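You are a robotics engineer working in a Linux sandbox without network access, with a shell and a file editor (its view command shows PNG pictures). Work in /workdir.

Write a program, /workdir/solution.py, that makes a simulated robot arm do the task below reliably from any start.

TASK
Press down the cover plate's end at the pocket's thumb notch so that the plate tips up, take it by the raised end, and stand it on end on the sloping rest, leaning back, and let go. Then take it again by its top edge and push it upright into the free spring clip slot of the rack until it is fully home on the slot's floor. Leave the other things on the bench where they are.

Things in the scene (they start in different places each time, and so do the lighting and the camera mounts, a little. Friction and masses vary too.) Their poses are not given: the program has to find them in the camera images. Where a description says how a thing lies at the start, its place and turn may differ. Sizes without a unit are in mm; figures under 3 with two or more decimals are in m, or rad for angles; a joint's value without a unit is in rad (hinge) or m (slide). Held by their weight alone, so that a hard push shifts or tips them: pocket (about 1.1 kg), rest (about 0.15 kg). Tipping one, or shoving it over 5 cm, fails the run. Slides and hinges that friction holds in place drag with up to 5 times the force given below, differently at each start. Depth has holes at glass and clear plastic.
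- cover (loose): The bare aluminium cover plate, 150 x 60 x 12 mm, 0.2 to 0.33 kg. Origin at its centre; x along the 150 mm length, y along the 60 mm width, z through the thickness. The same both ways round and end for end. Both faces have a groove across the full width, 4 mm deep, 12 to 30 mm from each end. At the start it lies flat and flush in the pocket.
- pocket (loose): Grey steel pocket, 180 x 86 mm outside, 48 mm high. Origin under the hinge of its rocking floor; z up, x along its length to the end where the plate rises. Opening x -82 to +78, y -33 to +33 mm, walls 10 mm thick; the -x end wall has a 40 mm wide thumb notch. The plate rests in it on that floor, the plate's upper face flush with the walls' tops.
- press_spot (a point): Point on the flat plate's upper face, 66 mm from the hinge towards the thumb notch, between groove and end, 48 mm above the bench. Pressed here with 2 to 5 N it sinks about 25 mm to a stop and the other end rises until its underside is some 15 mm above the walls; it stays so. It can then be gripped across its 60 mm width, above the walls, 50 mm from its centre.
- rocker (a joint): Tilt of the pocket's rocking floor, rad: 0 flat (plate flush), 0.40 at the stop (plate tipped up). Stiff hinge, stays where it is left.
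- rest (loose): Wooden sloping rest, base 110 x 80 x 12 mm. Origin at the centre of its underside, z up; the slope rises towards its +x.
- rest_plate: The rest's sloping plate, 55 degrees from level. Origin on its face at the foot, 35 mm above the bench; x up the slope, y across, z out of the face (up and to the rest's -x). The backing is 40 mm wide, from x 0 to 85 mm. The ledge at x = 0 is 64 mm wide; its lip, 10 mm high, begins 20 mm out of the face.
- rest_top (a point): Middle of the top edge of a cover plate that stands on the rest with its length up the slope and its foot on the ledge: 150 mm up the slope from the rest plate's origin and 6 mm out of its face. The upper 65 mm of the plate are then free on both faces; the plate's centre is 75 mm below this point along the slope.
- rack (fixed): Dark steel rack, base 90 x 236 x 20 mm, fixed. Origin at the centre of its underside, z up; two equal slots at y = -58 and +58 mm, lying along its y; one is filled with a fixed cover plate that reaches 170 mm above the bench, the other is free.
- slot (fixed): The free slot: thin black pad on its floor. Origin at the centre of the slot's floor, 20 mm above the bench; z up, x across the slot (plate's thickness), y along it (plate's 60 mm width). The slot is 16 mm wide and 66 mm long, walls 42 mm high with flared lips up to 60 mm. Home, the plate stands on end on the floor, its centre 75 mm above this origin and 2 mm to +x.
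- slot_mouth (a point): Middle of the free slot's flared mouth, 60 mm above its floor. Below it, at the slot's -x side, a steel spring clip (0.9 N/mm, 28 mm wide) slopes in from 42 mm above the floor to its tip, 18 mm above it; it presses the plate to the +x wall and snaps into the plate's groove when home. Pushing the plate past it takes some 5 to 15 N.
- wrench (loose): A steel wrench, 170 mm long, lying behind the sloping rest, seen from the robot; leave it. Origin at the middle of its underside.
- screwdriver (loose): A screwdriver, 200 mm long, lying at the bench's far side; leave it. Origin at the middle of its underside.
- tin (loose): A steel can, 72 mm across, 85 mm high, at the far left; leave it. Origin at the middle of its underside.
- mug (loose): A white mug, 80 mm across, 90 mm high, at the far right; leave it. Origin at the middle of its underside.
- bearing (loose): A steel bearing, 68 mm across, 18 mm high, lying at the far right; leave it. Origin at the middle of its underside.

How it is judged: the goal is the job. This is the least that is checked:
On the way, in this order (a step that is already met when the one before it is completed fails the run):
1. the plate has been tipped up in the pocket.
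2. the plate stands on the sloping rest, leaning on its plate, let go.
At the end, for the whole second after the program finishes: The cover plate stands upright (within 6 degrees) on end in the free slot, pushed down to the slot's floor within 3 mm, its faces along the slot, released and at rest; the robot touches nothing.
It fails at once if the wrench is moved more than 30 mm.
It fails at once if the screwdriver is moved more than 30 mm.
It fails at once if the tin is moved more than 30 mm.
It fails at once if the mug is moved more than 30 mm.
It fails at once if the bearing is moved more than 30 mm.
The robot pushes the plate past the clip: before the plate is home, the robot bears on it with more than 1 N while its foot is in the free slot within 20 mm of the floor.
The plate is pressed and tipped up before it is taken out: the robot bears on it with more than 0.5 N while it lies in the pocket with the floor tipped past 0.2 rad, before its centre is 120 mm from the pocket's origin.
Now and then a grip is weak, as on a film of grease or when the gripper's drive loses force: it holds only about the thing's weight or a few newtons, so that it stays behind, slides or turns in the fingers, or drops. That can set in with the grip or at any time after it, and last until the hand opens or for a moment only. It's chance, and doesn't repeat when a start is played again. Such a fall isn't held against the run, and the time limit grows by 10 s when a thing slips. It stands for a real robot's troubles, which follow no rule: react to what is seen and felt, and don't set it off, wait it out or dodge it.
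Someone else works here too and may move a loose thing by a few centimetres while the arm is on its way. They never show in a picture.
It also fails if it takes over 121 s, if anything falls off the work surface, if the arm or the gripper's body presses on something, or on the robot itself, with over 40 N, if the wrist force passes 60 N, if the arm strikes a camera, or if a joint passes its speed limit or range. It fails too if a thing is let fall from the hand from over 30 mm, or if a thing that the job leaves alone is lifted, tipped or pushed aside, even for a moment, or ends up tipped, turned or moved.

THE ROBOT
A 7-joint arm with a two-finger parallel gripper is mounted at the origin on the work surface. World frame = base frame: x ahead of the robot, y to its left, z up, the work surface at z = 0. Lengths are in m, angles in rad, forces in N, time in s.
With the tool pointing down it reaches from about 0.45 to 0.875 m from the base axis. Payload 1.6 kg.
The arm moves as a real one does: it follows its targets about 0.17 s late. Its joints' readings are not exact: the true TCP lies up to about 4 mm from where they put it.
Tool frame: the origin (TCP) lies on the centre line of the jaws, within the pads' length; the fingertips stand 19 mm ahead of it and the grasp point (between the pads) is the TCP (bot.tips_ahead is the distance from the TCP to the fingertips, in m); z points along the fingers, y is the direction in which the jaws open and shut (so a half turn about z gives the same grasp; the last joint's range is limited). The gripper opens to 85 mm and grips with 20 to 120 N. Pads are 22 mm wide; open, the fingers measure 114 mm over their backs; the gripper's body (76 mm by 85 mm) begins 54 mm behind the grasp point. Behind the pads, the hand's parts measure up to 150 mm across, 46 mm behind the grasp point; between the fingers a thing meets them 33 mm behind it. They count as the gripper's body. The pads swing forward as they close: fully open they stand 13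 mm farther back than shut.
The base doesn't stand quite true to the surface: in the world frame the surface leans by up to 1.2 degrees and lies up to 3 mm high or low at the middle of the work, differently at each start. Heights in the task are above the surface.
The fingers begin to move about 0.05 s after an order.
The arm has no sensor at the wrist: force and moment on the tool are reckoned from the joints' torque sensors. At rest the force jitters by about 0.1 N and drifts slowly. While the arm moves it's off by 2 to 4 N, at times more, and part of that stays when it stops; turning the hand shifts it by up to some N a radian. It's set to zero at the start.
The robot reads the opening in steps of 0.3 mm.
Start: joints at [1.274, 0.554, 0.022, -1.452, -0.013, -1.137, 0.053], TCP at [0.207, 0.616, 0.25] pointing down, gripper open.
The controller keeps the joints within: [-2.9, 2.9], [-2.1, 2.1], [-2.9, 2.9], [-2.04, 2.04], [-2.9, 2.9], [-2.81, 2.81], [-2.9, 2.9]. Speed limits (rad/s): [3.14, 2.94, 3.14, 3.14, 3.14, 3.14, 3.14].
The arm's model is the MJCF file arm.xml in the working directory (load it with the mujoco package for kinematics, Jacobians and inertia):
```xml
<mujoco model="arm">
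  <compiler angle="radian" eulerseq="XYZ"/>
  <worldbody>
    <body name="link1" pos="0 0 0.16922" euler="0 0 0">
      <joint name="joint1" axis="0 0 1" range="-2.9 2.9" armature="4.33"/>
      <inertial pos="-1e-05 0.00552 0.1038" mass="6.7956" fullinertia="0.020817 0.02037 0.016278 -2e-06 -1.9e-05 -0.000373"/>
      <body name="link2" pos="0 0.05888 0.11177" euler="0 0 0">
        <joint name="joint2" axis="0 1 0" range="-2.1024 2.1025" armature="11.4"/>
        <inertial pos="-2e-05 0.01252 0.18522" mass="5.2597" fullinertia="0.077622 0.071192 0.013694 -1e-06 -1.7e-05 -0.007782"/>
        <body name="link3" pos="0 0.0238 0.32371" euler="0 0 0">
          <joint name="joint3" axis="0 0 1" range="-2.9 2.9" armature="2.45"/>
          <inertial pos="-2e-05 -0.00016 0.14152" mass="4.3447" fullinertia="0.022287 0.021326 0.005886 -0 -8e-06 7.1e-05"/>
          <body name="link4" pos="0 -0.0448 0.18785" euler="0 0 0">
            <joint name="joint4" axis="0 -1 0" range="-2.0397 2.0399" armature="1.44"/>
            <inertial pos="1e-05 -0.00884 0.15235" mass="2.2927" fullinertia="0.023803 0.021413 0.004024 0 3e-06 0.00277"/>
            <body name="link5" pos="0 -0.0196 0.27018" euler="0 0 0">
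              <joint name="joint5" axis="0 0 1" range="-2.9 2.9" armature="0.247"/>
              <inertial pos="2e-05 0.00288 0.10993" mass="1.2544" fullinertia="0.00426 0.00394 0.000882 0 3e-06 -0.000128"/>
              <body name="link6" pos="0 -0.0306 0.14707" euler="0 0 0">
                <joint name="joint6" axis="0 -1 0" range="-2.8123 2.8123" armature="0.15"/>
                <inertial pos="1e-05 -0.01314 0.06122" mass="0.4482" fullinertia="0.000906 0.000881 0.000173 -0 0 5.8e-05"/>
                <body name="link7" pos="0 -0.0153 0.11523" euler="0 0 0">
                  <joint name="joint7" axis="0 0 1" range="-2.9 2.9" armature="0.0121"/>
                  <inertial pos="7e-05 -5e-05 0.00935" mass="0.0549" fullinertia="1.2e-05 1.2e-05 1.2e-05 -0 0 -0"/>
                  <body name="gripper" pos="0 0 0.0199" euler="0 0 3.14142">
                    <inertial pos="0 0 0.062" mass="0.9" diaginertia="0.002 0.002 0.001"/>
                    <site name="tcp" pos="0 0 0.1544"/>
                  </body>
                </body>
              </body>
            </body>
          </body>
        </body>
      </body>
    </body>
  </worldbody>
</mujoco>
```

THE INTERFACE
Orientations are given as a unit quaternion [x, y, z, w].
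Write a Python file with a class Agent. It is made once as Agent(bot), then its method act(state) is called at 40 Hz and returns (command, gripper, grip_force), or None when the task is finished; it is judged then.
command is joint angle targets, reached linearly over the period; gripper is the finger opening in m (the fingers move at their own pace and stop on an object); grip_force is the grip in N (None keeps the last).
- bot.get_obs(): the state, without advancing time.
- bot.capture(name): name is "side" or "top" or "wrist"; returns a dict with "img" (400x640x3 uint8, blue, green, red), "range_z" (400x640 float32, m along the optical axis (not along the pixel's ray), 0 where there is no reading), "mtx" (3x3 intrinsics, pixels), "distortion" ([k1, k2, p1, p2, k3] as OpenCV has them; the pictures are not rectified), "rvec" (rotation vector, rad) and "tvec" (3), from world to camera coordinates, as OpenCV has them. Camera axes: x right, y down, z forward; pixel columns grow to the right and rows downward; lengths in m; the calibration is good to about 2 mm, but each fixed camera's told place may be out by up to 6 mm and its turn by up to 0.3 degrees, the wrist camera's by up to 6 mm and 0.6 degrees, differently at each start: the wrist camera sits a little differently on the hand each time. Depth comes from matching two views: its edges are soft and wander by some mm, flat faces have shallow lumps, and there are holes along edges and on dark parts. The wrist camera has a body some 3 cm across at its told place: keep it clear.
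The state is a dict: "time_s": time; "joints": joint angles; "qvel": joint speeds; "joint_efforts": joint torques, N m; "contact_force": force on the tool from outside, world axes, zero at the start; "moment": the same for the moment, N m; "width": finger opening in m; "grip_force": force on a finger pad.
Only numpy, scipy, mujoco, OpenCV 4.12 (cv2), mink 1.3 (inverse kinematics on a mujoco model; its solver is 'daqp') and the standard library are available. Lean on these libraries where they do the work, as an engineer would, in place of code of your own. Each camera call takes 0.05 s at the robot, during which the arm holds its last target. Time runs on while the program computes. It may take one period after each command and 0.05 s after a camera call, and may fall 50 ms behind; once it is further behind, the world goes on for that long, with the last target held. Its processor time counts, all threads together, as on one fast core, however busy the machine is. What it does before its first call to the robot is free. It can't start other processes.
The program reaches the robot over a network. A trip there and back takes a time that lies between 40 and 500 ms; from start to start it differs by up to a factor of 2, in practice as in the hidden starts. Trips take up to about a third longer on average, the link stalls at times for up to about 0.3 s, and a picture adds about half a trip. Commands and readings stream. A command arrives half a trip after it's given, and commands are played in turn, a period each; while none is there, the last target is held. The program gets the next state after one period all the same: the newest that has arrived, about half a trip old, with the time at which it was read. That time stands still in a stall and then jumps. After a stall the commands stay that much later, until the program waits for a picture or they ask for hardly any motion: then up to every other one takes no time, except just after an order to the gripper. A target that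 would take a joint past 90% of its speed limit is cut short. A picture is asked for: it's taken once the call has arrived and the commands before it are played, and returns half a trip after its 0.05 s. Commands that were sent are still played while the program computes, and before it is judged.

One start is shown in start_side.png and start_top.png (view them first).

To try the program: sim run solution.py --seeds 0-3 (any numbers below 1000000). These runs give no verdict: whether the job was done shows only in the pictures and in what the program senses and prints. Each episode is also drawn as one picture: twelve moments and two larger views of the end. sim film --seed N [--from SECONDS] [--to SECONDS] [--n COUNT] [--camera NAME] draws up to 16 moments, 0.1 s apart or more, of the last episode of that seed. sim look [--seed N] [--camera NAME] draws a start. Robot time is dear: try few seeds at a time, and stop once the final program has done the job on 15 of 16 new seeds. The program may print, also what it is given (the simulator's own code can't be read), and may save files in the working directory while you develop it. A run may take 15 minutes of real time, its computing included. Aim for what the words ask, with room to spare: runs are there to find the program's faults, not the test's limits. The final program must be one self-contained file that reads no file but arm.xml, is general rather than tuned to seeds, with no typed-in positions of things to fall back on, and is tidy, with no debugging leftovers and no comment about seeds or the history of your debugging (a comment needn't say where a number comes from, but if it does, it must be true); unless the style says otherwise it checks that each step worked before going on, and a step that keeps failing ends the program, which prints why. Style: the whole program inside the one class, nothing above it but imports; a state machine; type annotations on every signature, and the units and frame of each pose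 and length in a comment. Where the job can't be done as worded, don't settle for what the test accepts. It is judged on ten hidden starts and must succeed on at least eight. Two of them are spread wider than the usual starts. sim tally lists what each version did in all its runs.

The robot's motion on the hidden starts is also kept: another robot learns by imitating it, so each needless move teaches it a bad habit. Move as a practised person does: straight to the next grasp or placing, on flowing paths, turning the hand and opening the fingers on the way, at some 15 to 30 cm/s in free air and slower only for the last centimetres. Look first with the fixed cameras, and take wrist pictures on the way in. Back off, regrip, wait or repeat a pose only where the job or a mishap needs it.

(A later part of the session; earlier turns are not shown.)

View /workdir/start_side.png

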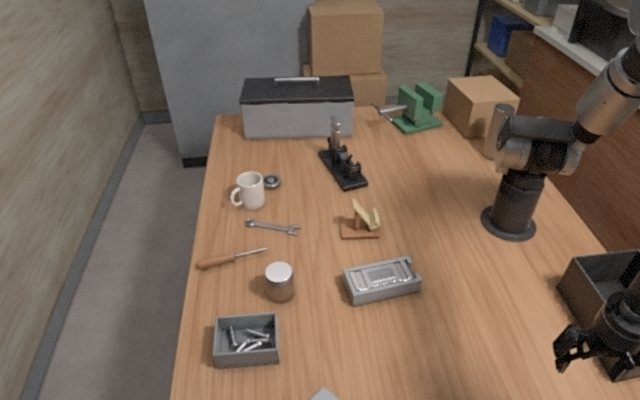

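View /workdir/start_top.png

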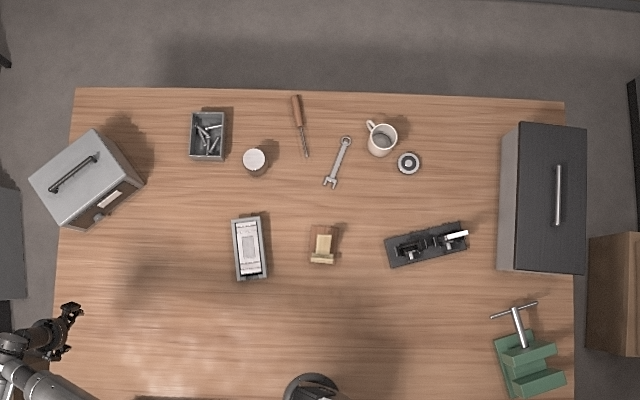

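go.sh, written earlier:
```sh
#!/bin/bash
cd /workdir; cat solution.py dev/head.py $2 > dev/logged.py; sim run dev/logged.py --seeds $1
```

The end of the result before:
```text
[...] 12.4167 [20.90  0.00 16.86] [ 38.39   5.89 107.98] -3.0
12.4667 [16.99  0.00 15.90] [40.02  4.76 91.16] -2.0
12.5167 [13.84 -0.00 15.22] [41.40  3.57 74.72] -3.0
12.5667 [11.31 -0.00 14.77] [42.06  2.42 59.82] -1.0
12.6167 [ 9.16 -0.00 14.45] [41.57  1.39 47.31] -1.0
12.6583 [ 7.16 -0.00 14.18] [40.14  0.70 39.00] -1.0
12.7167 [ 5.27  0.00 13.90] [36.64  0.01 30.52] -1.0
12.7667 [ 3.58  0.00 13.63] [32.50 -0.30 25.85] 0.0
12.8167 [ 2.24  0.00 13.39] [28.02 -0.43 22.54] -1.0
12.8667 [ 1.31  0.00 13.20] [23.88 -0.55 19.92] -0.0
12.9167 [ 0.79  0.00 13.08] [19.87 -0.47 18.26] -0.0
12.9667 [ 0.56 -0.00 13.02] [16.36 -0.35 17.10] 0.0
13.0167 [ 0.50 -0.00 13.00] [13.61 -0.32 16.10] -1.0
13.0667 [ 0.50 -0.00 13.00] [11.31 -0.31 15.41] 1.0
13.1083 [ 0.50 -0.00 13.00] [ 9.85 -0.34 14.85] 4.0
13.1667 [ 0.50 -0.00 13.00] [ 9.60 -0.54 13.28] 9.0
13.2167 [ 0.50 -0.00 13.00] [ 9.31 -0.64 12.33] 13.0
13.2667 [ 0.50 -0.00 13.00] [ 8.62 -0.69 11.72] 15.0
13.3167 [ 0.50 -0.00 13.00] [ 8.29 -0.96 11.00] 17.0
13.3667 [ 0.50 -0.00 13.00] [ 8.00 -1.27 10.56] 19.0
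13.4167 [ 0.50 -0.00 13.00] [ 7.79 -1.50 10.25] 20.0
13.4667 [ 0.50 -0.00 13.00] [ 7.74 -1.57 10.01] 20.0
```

```bash
cd /workdir; sim film --seed 0 --from 12.7 --to 13.9 --n 4 --camera side;  sim film --seed 0 --from 12.7 --to 13.9 --n 9 --camera wrist
```

```text
picture: /workdir/pics/part_3_0.png
picture: /workdir/pics/part_4_0.png
```

View /workdir/pics/part_3_0.png

View /workdir/pics/part_4_0.png

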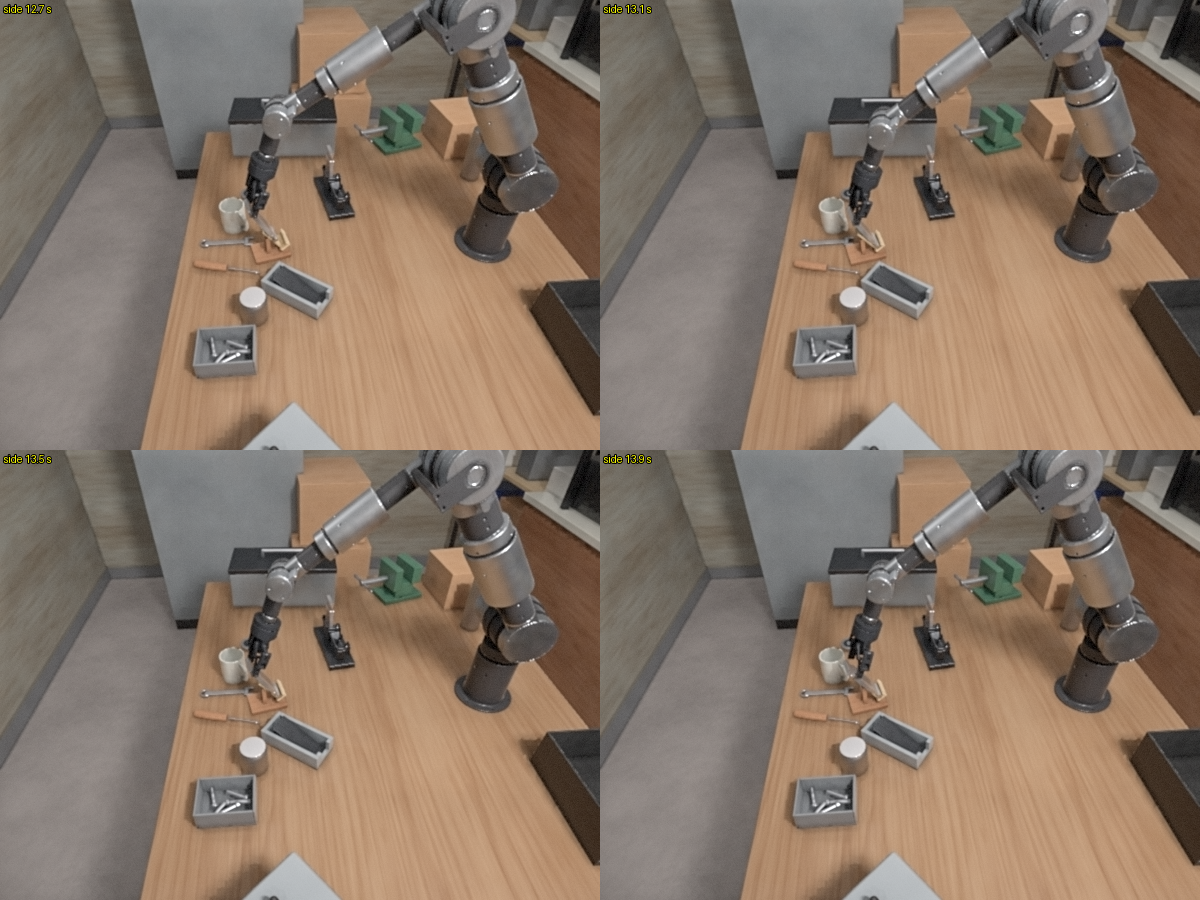

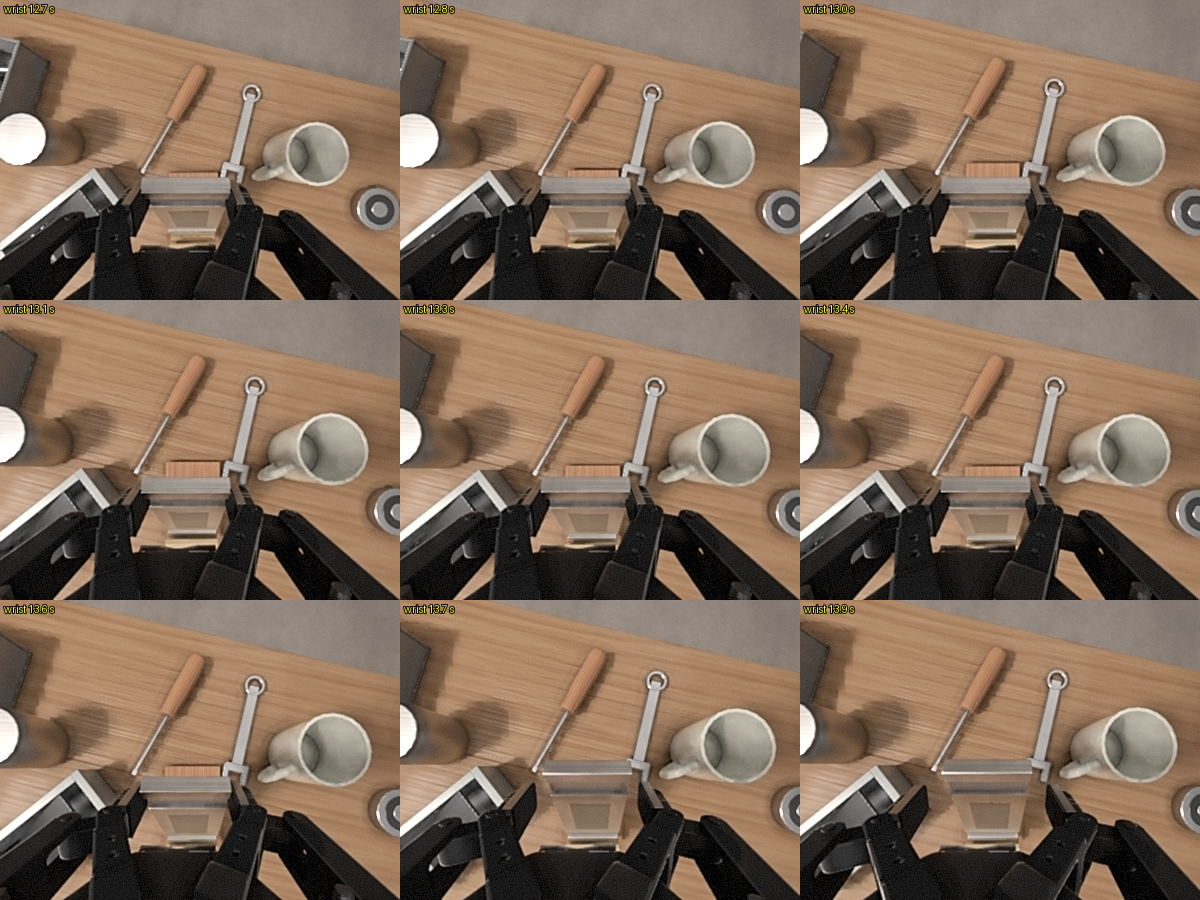

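```bash
cd /workdir; cat > dev/an2.py <<'E'
from sc import *
L,V=load(9984);v=V[3];a=restore(V,3);H=np.linalg.inv(v['tool'])@v['items'][0][1];Rest=v['items'][1][1]
film=cv2.imread('pics/part_4_0.png');ims=[]
C=np.linalg.inv(v['tool'])@v['camera']
for k,t in enumerate(np.linspace(12.7,13.9,9)):
    l=min(L,key=lambda l:abs(l['time_s']-t));T=a._tool(l['joints'])
    K=np.array([[220.7,0,199.5],[0,220.7,149.5],[0,0,1]])
    a.view=dict(camera=T@C,shot=dict(img=film[k//3*300:][:300,k%3*400:][:,:400],mtx=K,distortion=np.zeros(5)))
    ims.append(overlay(a,[('rest',Rest)],4)[560:1060,480:1100])
cv2.imwrite('pics/a.png',np.vstack([np.hstack(ims[k:k+3]) for k in (0,3,6)]))
E
python dev/an2.py
```

View /workdir/pics/a.png

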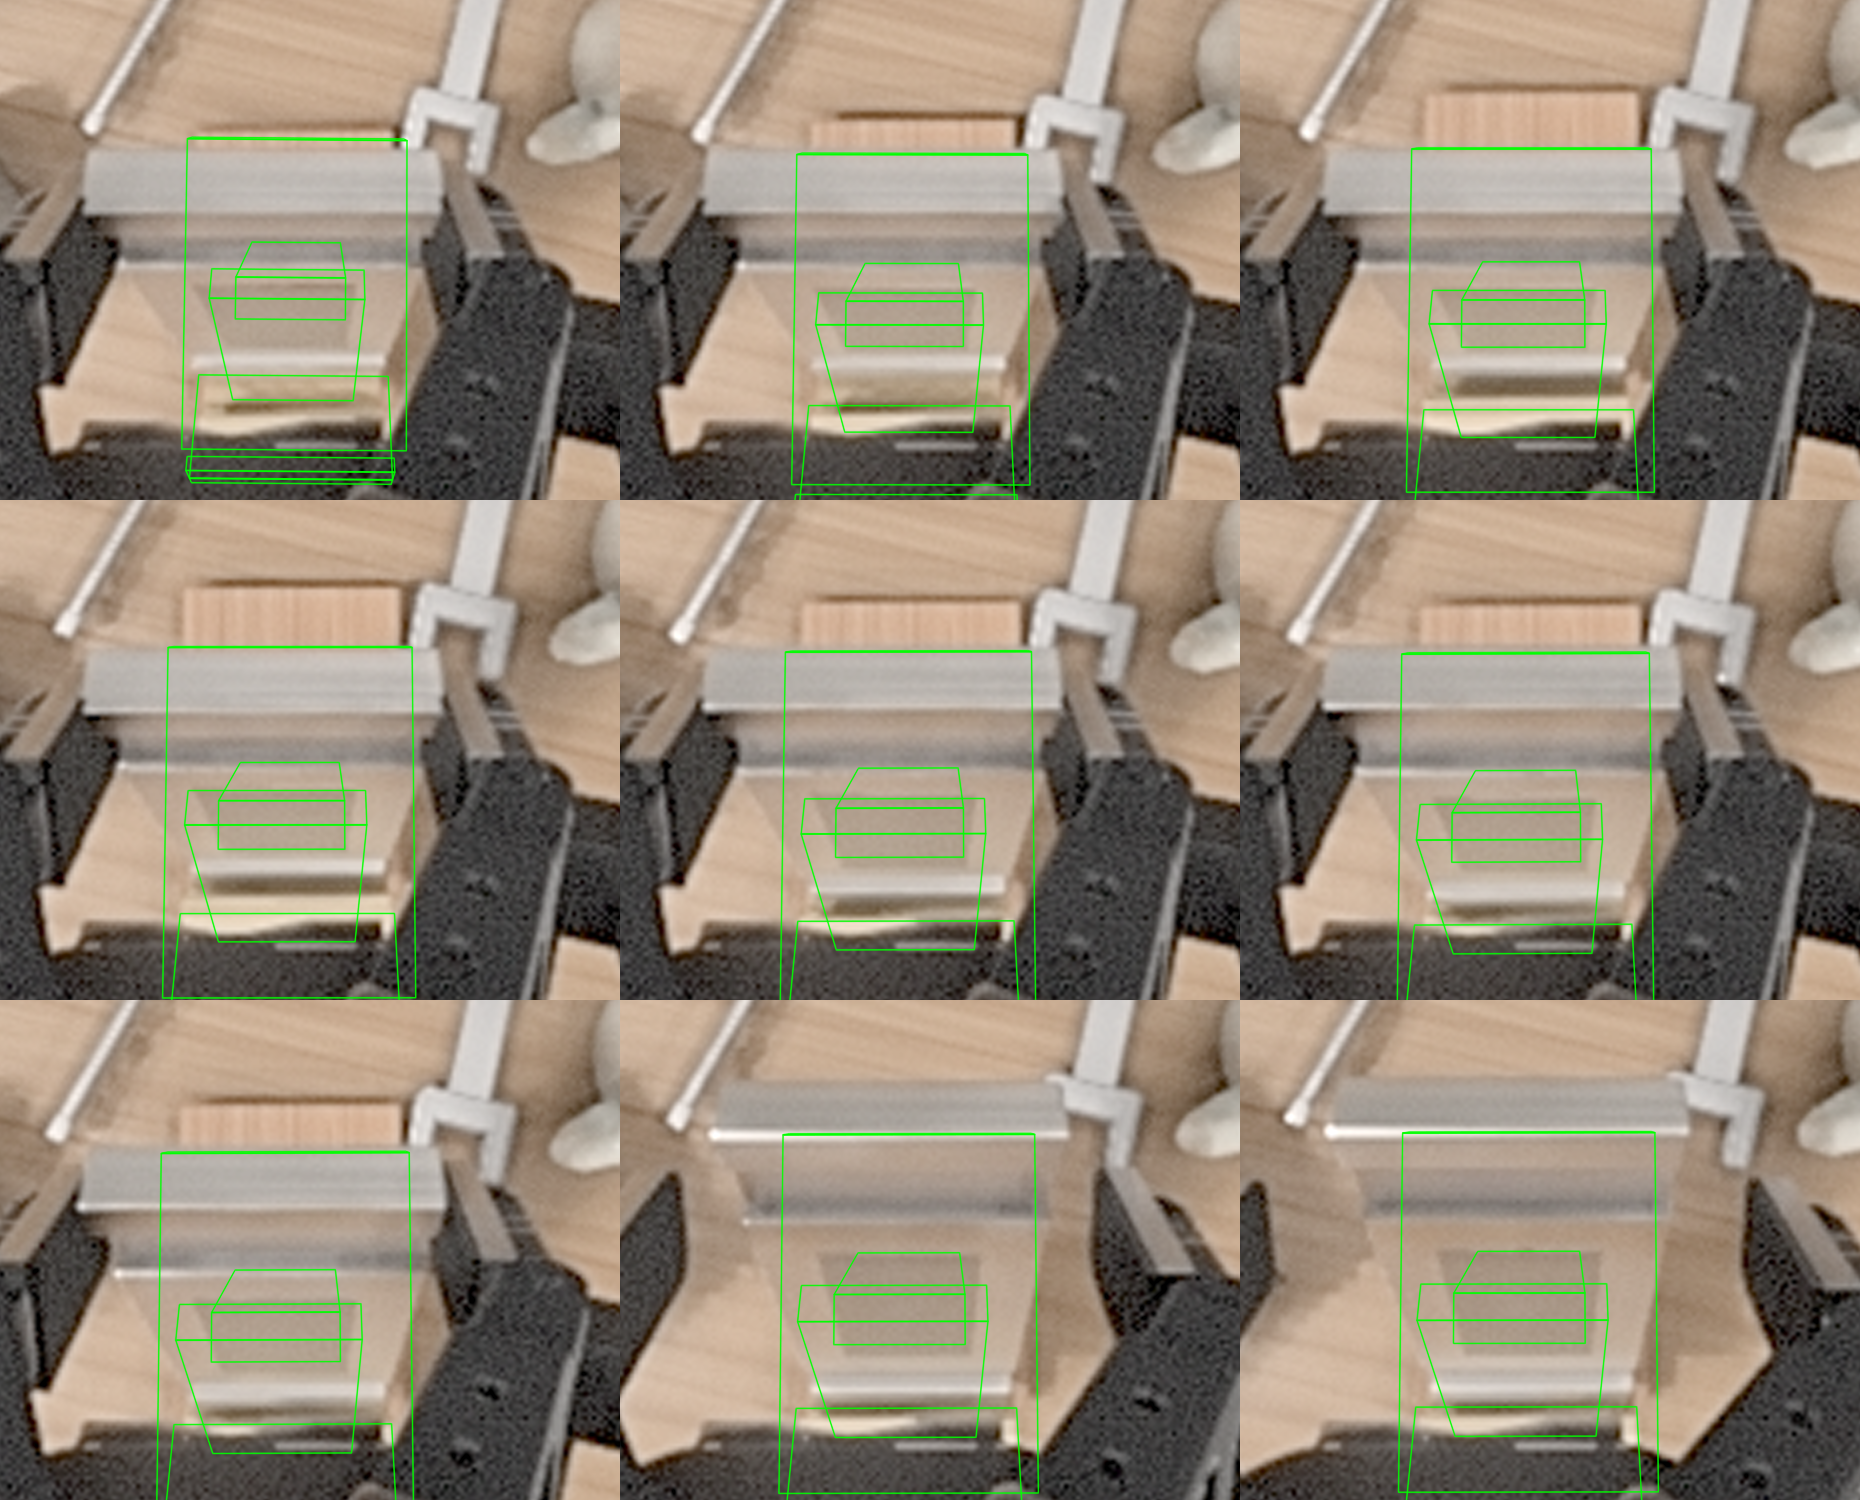

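```bash
cd /workdir; sim film --seed 0 --from 11.3 --to 12.8 --n 16 --camera wrist; python - <<'E'
import cv2,numpy as np
f=cv2.imread('/workdir/pics/part_5_0.png');print(f.shape)
h,w=f.shape[0]//4,f.shape[1]//4
I=[cv2.resize(f[k//4*h:,k%4*w:][int(h*.5):int(h*.9),int(w*.28):int(w*.65)],None,fx=4,fy=4,interpolation=cv2.INTER_CUBIC) for k in range(16)]
cv2.imwrite('/workdir/pics/a.png',np.vstack([np.hstack(I[k:k+4]) for k in range(0,16,4)]))
E
```

View /workdir/pics/a.png

```text
picture: /workdir/pics/part_5_0.png
(900, 1200, 3)
```

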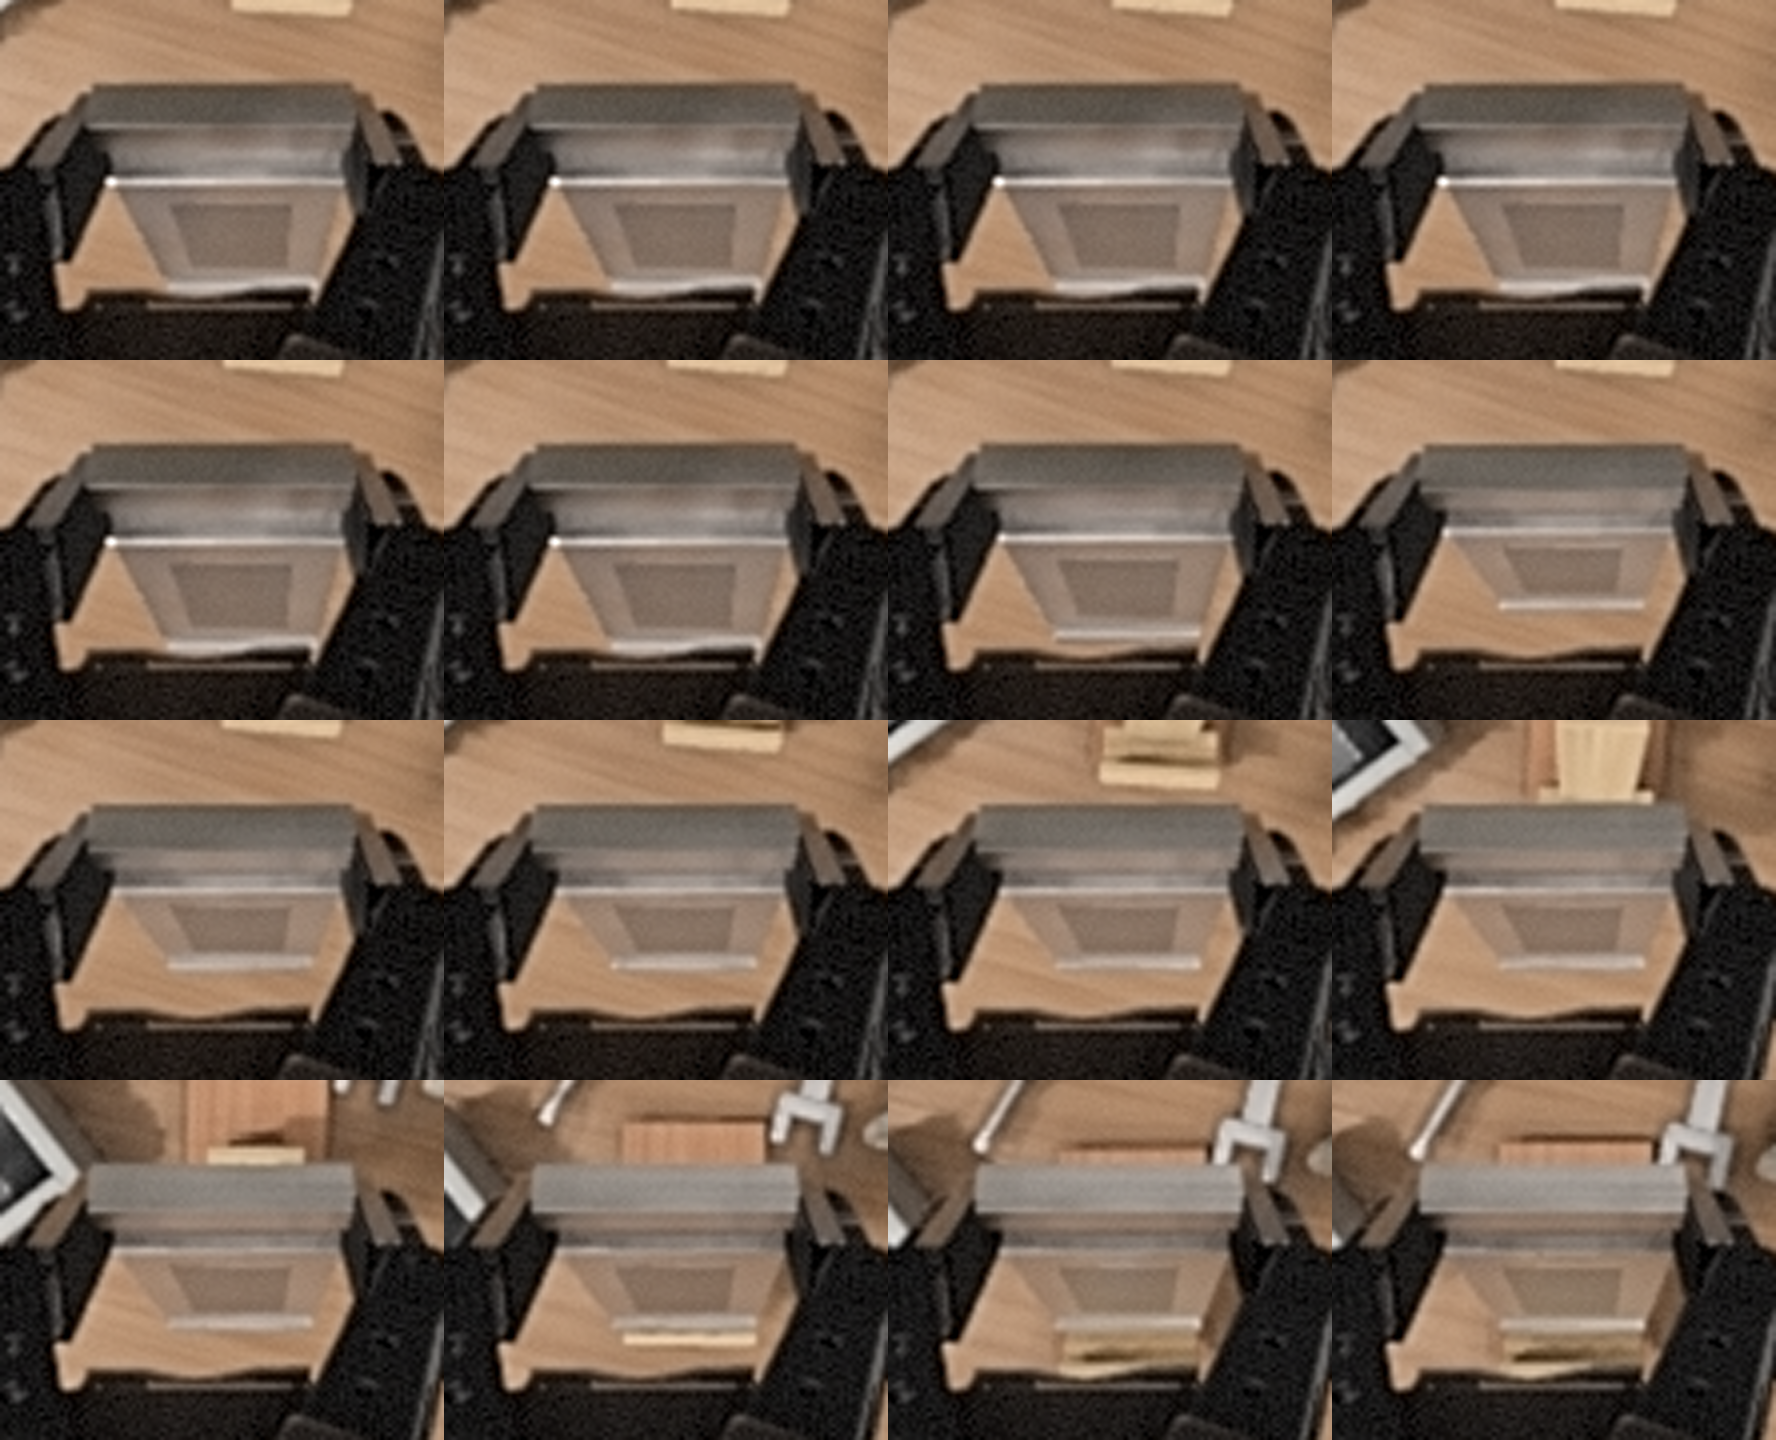

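```bash
cd /workdir; cat > /tmp/e.py <<'E'
from ed import *
edit([("PRESS_Z = 0.020 ","PRESS_Z = 0.023 "),
("height + self.PAD_HALF * sin), pitch=tilt)","height + 0.006 * sin), pitch=tilt)"),
('''"""Tool pose with the fingertips' low corner `height` (m) above the bench at the press spot.

        With a tilt (rad) the hand leans over the plate's far end."""''','''"""Tool pose with the shut fingertips `height` (m) above the bench at the press spot.

        With a tilt (rad) the hand leans over the plate, and the tips' low corner goes in the groove."""'''),
("(self.PRESS_Z, self.SLOW))\n","(self.press_z, self.SLOW))\n"),
("        self.carrying = False\n","        self.carrying = False\n        self.press_z = self.PRESS_Z                 # m, lowered if a press falls short\n"),
('''            return self._setback("the plate has not tipped up fully", "press")''','''            self.press_z = max(self.press_z - 0.0015, self.PRESS_Z - 0.003)
            return self._setback("the plate has not tipped up fully", "press")'''),
("    GRIP = 90.0                         # N\n","    GRIP, LIGHT_GRIP = 90.0, 32.0       # N; the light one lets the plate give in the slot\n"),
("        return self.arm.q, self.opening, self.GRIP","        return self.arm.q, self.opening, self.squeeze"),
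("        self.trouble = \"nothing\"","        self.squeeze = self.GRIP                    # N, as ordered\n        self.trouble = \"nothing\""),
("        yield from self._wait(0.1)\n        self.opening = 0.0\n","        yield from self._wait(0.1)\n        self.opening, self.squeeze = 0.0, self.GRIP\n"),
("(0.046, 0.0, self.NEAR), (0.020, 0.001, self.SLOW),\n                  (0.003, 0.001, self.SLOW), (-0.001, 0.001,","(0.052, 0.0, self.NEAR), (0.036, 0.0, self.SLOW),\n                  (0.003, 0.0015, self.SLOW), (-0.0005, 0.0015,"),
("            stages = [stage for stage in stages if stage[0] < foot]\n","            stages = [stage for stage in stages if stage[0] < foot]\n        self.squeeze = self.LIGHT_GRIP\n"),
("        if support < 0.0004:\n            return False\n        self.plate","        if support < 0.0003:\n            return False\n        self.plate"),
("self.mount_shift = np.zeros(3)              # m, tool frame: true less told camera place\n","""self.mount_shift = np.zeros(3)              # m, tool frame: true less told camera place
        self.leans: list[NDArray] = []              # equations for its turn, from the bench's seen lean
"""),
("            camera = self._shifted(camera, tool[:3, :3] @ self.mount_shift)\n","""            camera = self._shifted(camera, tool[:3, :3] @ self.mount_shift)
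            self._level(self._out_of(camera, points[::23]))
            camera = tool @ self._mount_turn(tool) @ np.linalg.inv(tool) @ camera
"""),
("    def _level(self",'''    def _mount_turn(self, tool: NDArray) -> NDArray:
        """The turn about the TCP (tool frame) that corrects the wrist camera's told attitude.

        The bench's true lean is the same in all pictures, while the camera's error turns with the
        hand; `tool` (world frame) is where the hand was for the picture just levelled on."""
        self.leans.append(np.c_[np.eye(2), np.cross(tool[:3, :3].T, (0, 0, 1)).T[:2], self.bench[:2, 2]])
        rows = np.vstack(self.leans + [np.c_[np.diag([0, 0, 0.15, 0.15, 0.25]), np.zeros(5)]])
        error = np.linalg.lstsq(rows[:, :5], rows[:, 5], rcond=None)[0][2:]
        return self._pose(pitch=-error[1], roll=-error[0])

    def _level(self'''),
])
between("        for lean, side in product(np.radians([0, 10","            if cost < least:\n                best, least = self.plate @ grip",'''        for lean, side in product(np.radians([0, 10, -10, 20, -20]), (-self.free_side, self.free_side)):
            grip = self._pose((self.LENGTH / 2 - self.EDGE_DEPTH, 0, 0), yaw=lean)
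            grip[:3, :3] = grip[:3, :3] @ np.array([[0, 0, -1], [side, 0, 0], [0, -side, 0]])
            edge_hidden = abs((grip @ self.mount)[1, 3]) < self.WIDTH / 2 + 0.02
            cost = abs(lean) + 0.1 * (side == self.free_side) + 0.15 * edge_hidden
            if cost >= least:
                continue
            hover = self._shifted(self.plate @ grip, self.plate[:3, 0] * 0.058)
            cost += self._strain(hover) + self._strain(self._plate_in_slot(0.0) @ grip)
''')
s=open('/workdir/dev/head.py').read()
s=s[:s.index("    def fault(")]+'''    def fault(s,r): return r
    def act(s,st):
        t=time.process_time(); r=super().act(st)
        if s.id is not None and not hasattr(s,'f'): s.f=open(f'data/r{s.id}.pkl','wb'); s.nv=0
        if r is not None:
            r=s.fault(r); s.L.append(dict(st,cmd=r[0],open=r[1],state=s.cur,cpu=time.process_time()-t,bench=s.bench)); pickle.dump(('L',s.L[-1]),s.f)
            F=s.L[-1]['contact_force']
        for v in s.V[s.nv:]: pickle.dump(('V',v),s.f)
        s.nv=len(s.V); s.f.flush()
        if r is None:
            o=[]
            import itertools
            for n,g in itertools.groupby(s.L,lambda l:l['state']):
                F=np.array([l['contact_force'] for l in g]); o.append(f"{n}:{np.linalg.norm(F-np.median(F,0),axis=1).max():.0f}")
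            print('   F',*o)
        return r
    def _mount_turn(s,t):
        r=super()._mount_turn(t); s.turn=r
        if s.cur=='insert': print('   turn',np.degrees(Rotation.from_matrix(r[:3,:3]).as_rotvec())*10)
        return r
'''
open('/workdir/dev/head.py','w').write(s)
edit([("def load(i): return pickle.load(open(f'/workdir/data/r{i}.pkl','rb'))","""def load(i):
    f=open(f'/workdir/data/r{i}.pkl','rb');o={'L':[],'V':[]}
    while True:
        try: k,v=pickle.load(f)
        except EOFError: return o['L'],o['V']
        if not isinstance(k,str): return k,v
        o[k].append(v)""")],'/workdir/dev/pl.py')
E
PYTHONPATH=dev python /tmp/e.py;  dev/go.sh 4,7,9,11
```

```text
seed 4: ran (27.72 s, 0.24 s of it while the program computed)
  peaks (forces smoothed over 0.04 s; joint_speed as a share of its limit): {'wrist_N': 47.79, 'joint_speed': 0.64}
  printed:
    [0.0] survey
    ID 6945 shift [-1.6 -0.6  3.3]
       pocket [429.  385.8] 1 miss 0.20
       rest [490.3 141.4] -3 miss 0.10
       rack [ 579.6 -335.8] -11 miss 0.26
    [1.1] press
       pocket True [-4.1 -1.8  0. ] [0. 0. 0.] sup 122
    [5.3] take
       pocket True [ 1.2 -0.2  0. ] [ 0.   0.  -0.4] sup 144
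       plate True [-0.5  0.4  0.3] [0.2 0.4 0.4] sup 89
    [9.0] stand
       held True [-1.2 -0.  -0.7] [-0.  -0.1  0. ] sup 68 w 58.1
       rest True [ 2.3 -2.   0. ] [ 0.   0.  -0.7] sup 96
    [13.7] regrip
       rest True [-5.5  0.4  0. ] [ 0.   0.  -0.5] sup 90
       plate True [-1.9  0.3  2.6] [-0.6  0.7 -0.1] sup 16
    [17.9] insert
       turn [-2.6  3.2  0. ]
       held True [-0.4  0.2 -0. ] [-0.   0.  -0.2] sup 16 w 10.3
       rack True [11. -2.  0.] [0.  0.  0.4] sup 196
    [21.6] push
    [24.8] check
       rack True [0.7 0.5 0. ] [ 0.   0.  -0.7] sup 183
       plate True [-0.2 -0.5  0.4] [-0.1 -0.8 -0.1] sup 16
    The plate is home in the slot.
       F press:10 take:49 stand:19 regrip:12 insert:10 push:7 check:3
seed 7: ran (29.88 s, 0.47 s of it while the program computed)
  peaks (forces smoothed over 0.04 s; joint_speed as a share of its limit): {'wrist_N': 7.17, 'joint_speed': 0.64}
  printed:
    [0.0] survey
    ID 82908 shift [-0.3  1.1  2.6]
       pocket [ 509.9 -367.2] -22 miss 0.21
       rest [ 478.  -104.8] -12 miss 0.11
       rack [481.3 420.7] 11 miss 0.23
    [0.8] press
       pocket True [-2.1  3.5  0. ] [ 0.   0.  -0.6] sup 82
    [8.1] take
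       pocket True [-0.2  0.2  0. ] [0.  0.  0.1] sup 139
       plate True [-0.3  0.1  0.3] [0.1 1.1 0. ] sup 78
    [11.7] stand
       held True [-1.1  0.  -4.8] [ 0. -3. -0.] sup 6 w 57.5
       rest True [ 0.2 10.9  0. ] [0.  0.  2.4] sup 100
    [16.4] regrip
       rest True [-0.1 -0.1  0. ] [ 0.   0.  -0.3] sup 83
       plate True [ 0.8 -1.  -1.2] [-0.1  0.8  0.4] sup 26
    [20.4] insert
       turn [ 2.2  4.8 -0. ]
       held True [-0.4  0.2  0. ] [-0.  -0.  -0.1] sup 18 w 10.9
       rack True [0.2 1.3 0. ] [0.  0.  0.1] sup 166
    [24.1] push
    [27.1] check
       rack True [-0.4  0.1  0. ] [0. 0. 0.] sup 161
       plate True [-0.2 -0.9  0.6] [0.3 1.  0.2] sup 17
    The plate is home in the slot.
       F press:6 take:4 stand:7 regrip:3 insert:10 push:6 check:2
seed 9: ran (26.29 s, 0.38 s of it while the program computed)
  peaks (forces smoothed over 0.04 s; joint_speed as a share of its limit): {'wrist_N': 10.94, 'joint_speed': 0.65}; upsets: ['rest was moved 22 mm at 3.8 s']
  printed:
    [0.0] survey
    ID 99946 shift [-0.1 -2.8  2.6]
       pocket [ 443.2 -189. ] 20 miss 0.15
       rest [527.7  18.1] -18 miss 0.10
       rack [606.8 204.4] 15 miss 0.28
    [0.8] press
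       pocket True [-1.2 -1.5  0. ] [ 0.   0.  -0.4] sup 72
    [7.3] take
       pocket True [-0.6  2.   0. ] [0. 0. 0.] sup 146
       plate True [-0.5 -0.1  0.5] [0.1 0.5 0.3] sup 88
    [10.7] stand
       held True [-1.1 -0.  -0.9] [ 0.  -0.7  0. ] sup 68 w 57.5
       rest True [-14.7 -19.8   0. ] [ 0.   0.  -1.9] sup 101
    [14.7] regrip
       rest True [-4.9 -1.5  0. ] [ 0.   0.  -0.6] sup 91
       plate True [-1.2 -1.4  2.5] [-0.3  1.2 -0.5] sup 18
    [18.7] insert
       turn [ 1.  -3.5  0. ]
       held True [-0.1 -0.2 -0. ] [ 0.  -0.   0.3] sup 18 w 10.9
       rack True [-2.6 -0.8  0. ] [ 0.   0.  -0.6] sup 172
    [20.6] push
    [23.6] check
       rack True [0.1 0.7 0. ] [ 0.   0.  -0.2] sup 188
       plate True [ 0.3 -0.7  0.3] [ 0.1 -1.  -0.3] sup 18
    The plate is home in the slot.
       F press:6 take:6 stand:15 regrip:4 insert:12 push:10 check:4
seed 11: ran (25.46 s, 0.38 s of it while the program computed)
  peaks (forces smoothed over 0.04 s; joint_speed as a share of its limit): {'wrist_N': 15.13, 'joint_speed': 0.49}
  printed:
    [0.0] survey
    ID 98875 shift [ 4.3 -2.   2. ]
       pocket [508.8 172.1] -50 miss 0.21
       rest [579.6 -12.9] 6 miss 0.09
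       rack [ 546.2 -231.1] -12 miss 0.21
    [0.8] press
       pocket True [1.8 5.2 0. ] [ 0.   0.  -0.4] sup 70
    [5.6] take
       pocket True [0.4 1.6 0. ] [ 0.   0.  -0.1] sup 141
       plate True [-0.5  0.4  0.4] [0.4 0.4 0. ] sup 92
    [9.0] stand
       held True [-0.9  0.  -1.4] [-0.  -0.5 -0. ] sup 73 w 57.8
       rest True [13.   3.6  0. ] [ 0.   0.  -0.8] sup 96
    [13.1] regrip
       rest True [-4.6 -0.3  0. ] [ 0.   0.  -0.6] sup 90
       plate True [-1.2 -1.2  3.6] [-4.   2.8 -0.2] sup 18
    [17.1] insert
       turn [ 4.4  1.9 -0. ]
       held True [-0.3  0.3  0. ] [-0.   0.  -0.1] sup 18 w 10.6
       rack True [13.7  2.5  0. ] [ 0.   0.  -1.5] sup 171
    [19.8] push
    [22.7] check
       rack True [-0.  -0.4  0. ] [ 0.   0.  -0.1] sup 176
       plate True [-0.1 -0.2  0.7] [ 0.3 -0.5  0. ] sup 18
    The plate is home in the slot.
       F press:9 take:15 stand:17 regrip:9 insert:5 push:7 check:6
seed 4 drawn, picture: /workdir/pics/film_17_4.png
seed 7 drawn, picture: /workdir/pics/film_17_7.png
seed 9 drawn, picture: /workdir/pics/film_17_9.png
seed 11 drawn, picture: /workdir/pics/film_17_11.png
4 run
```

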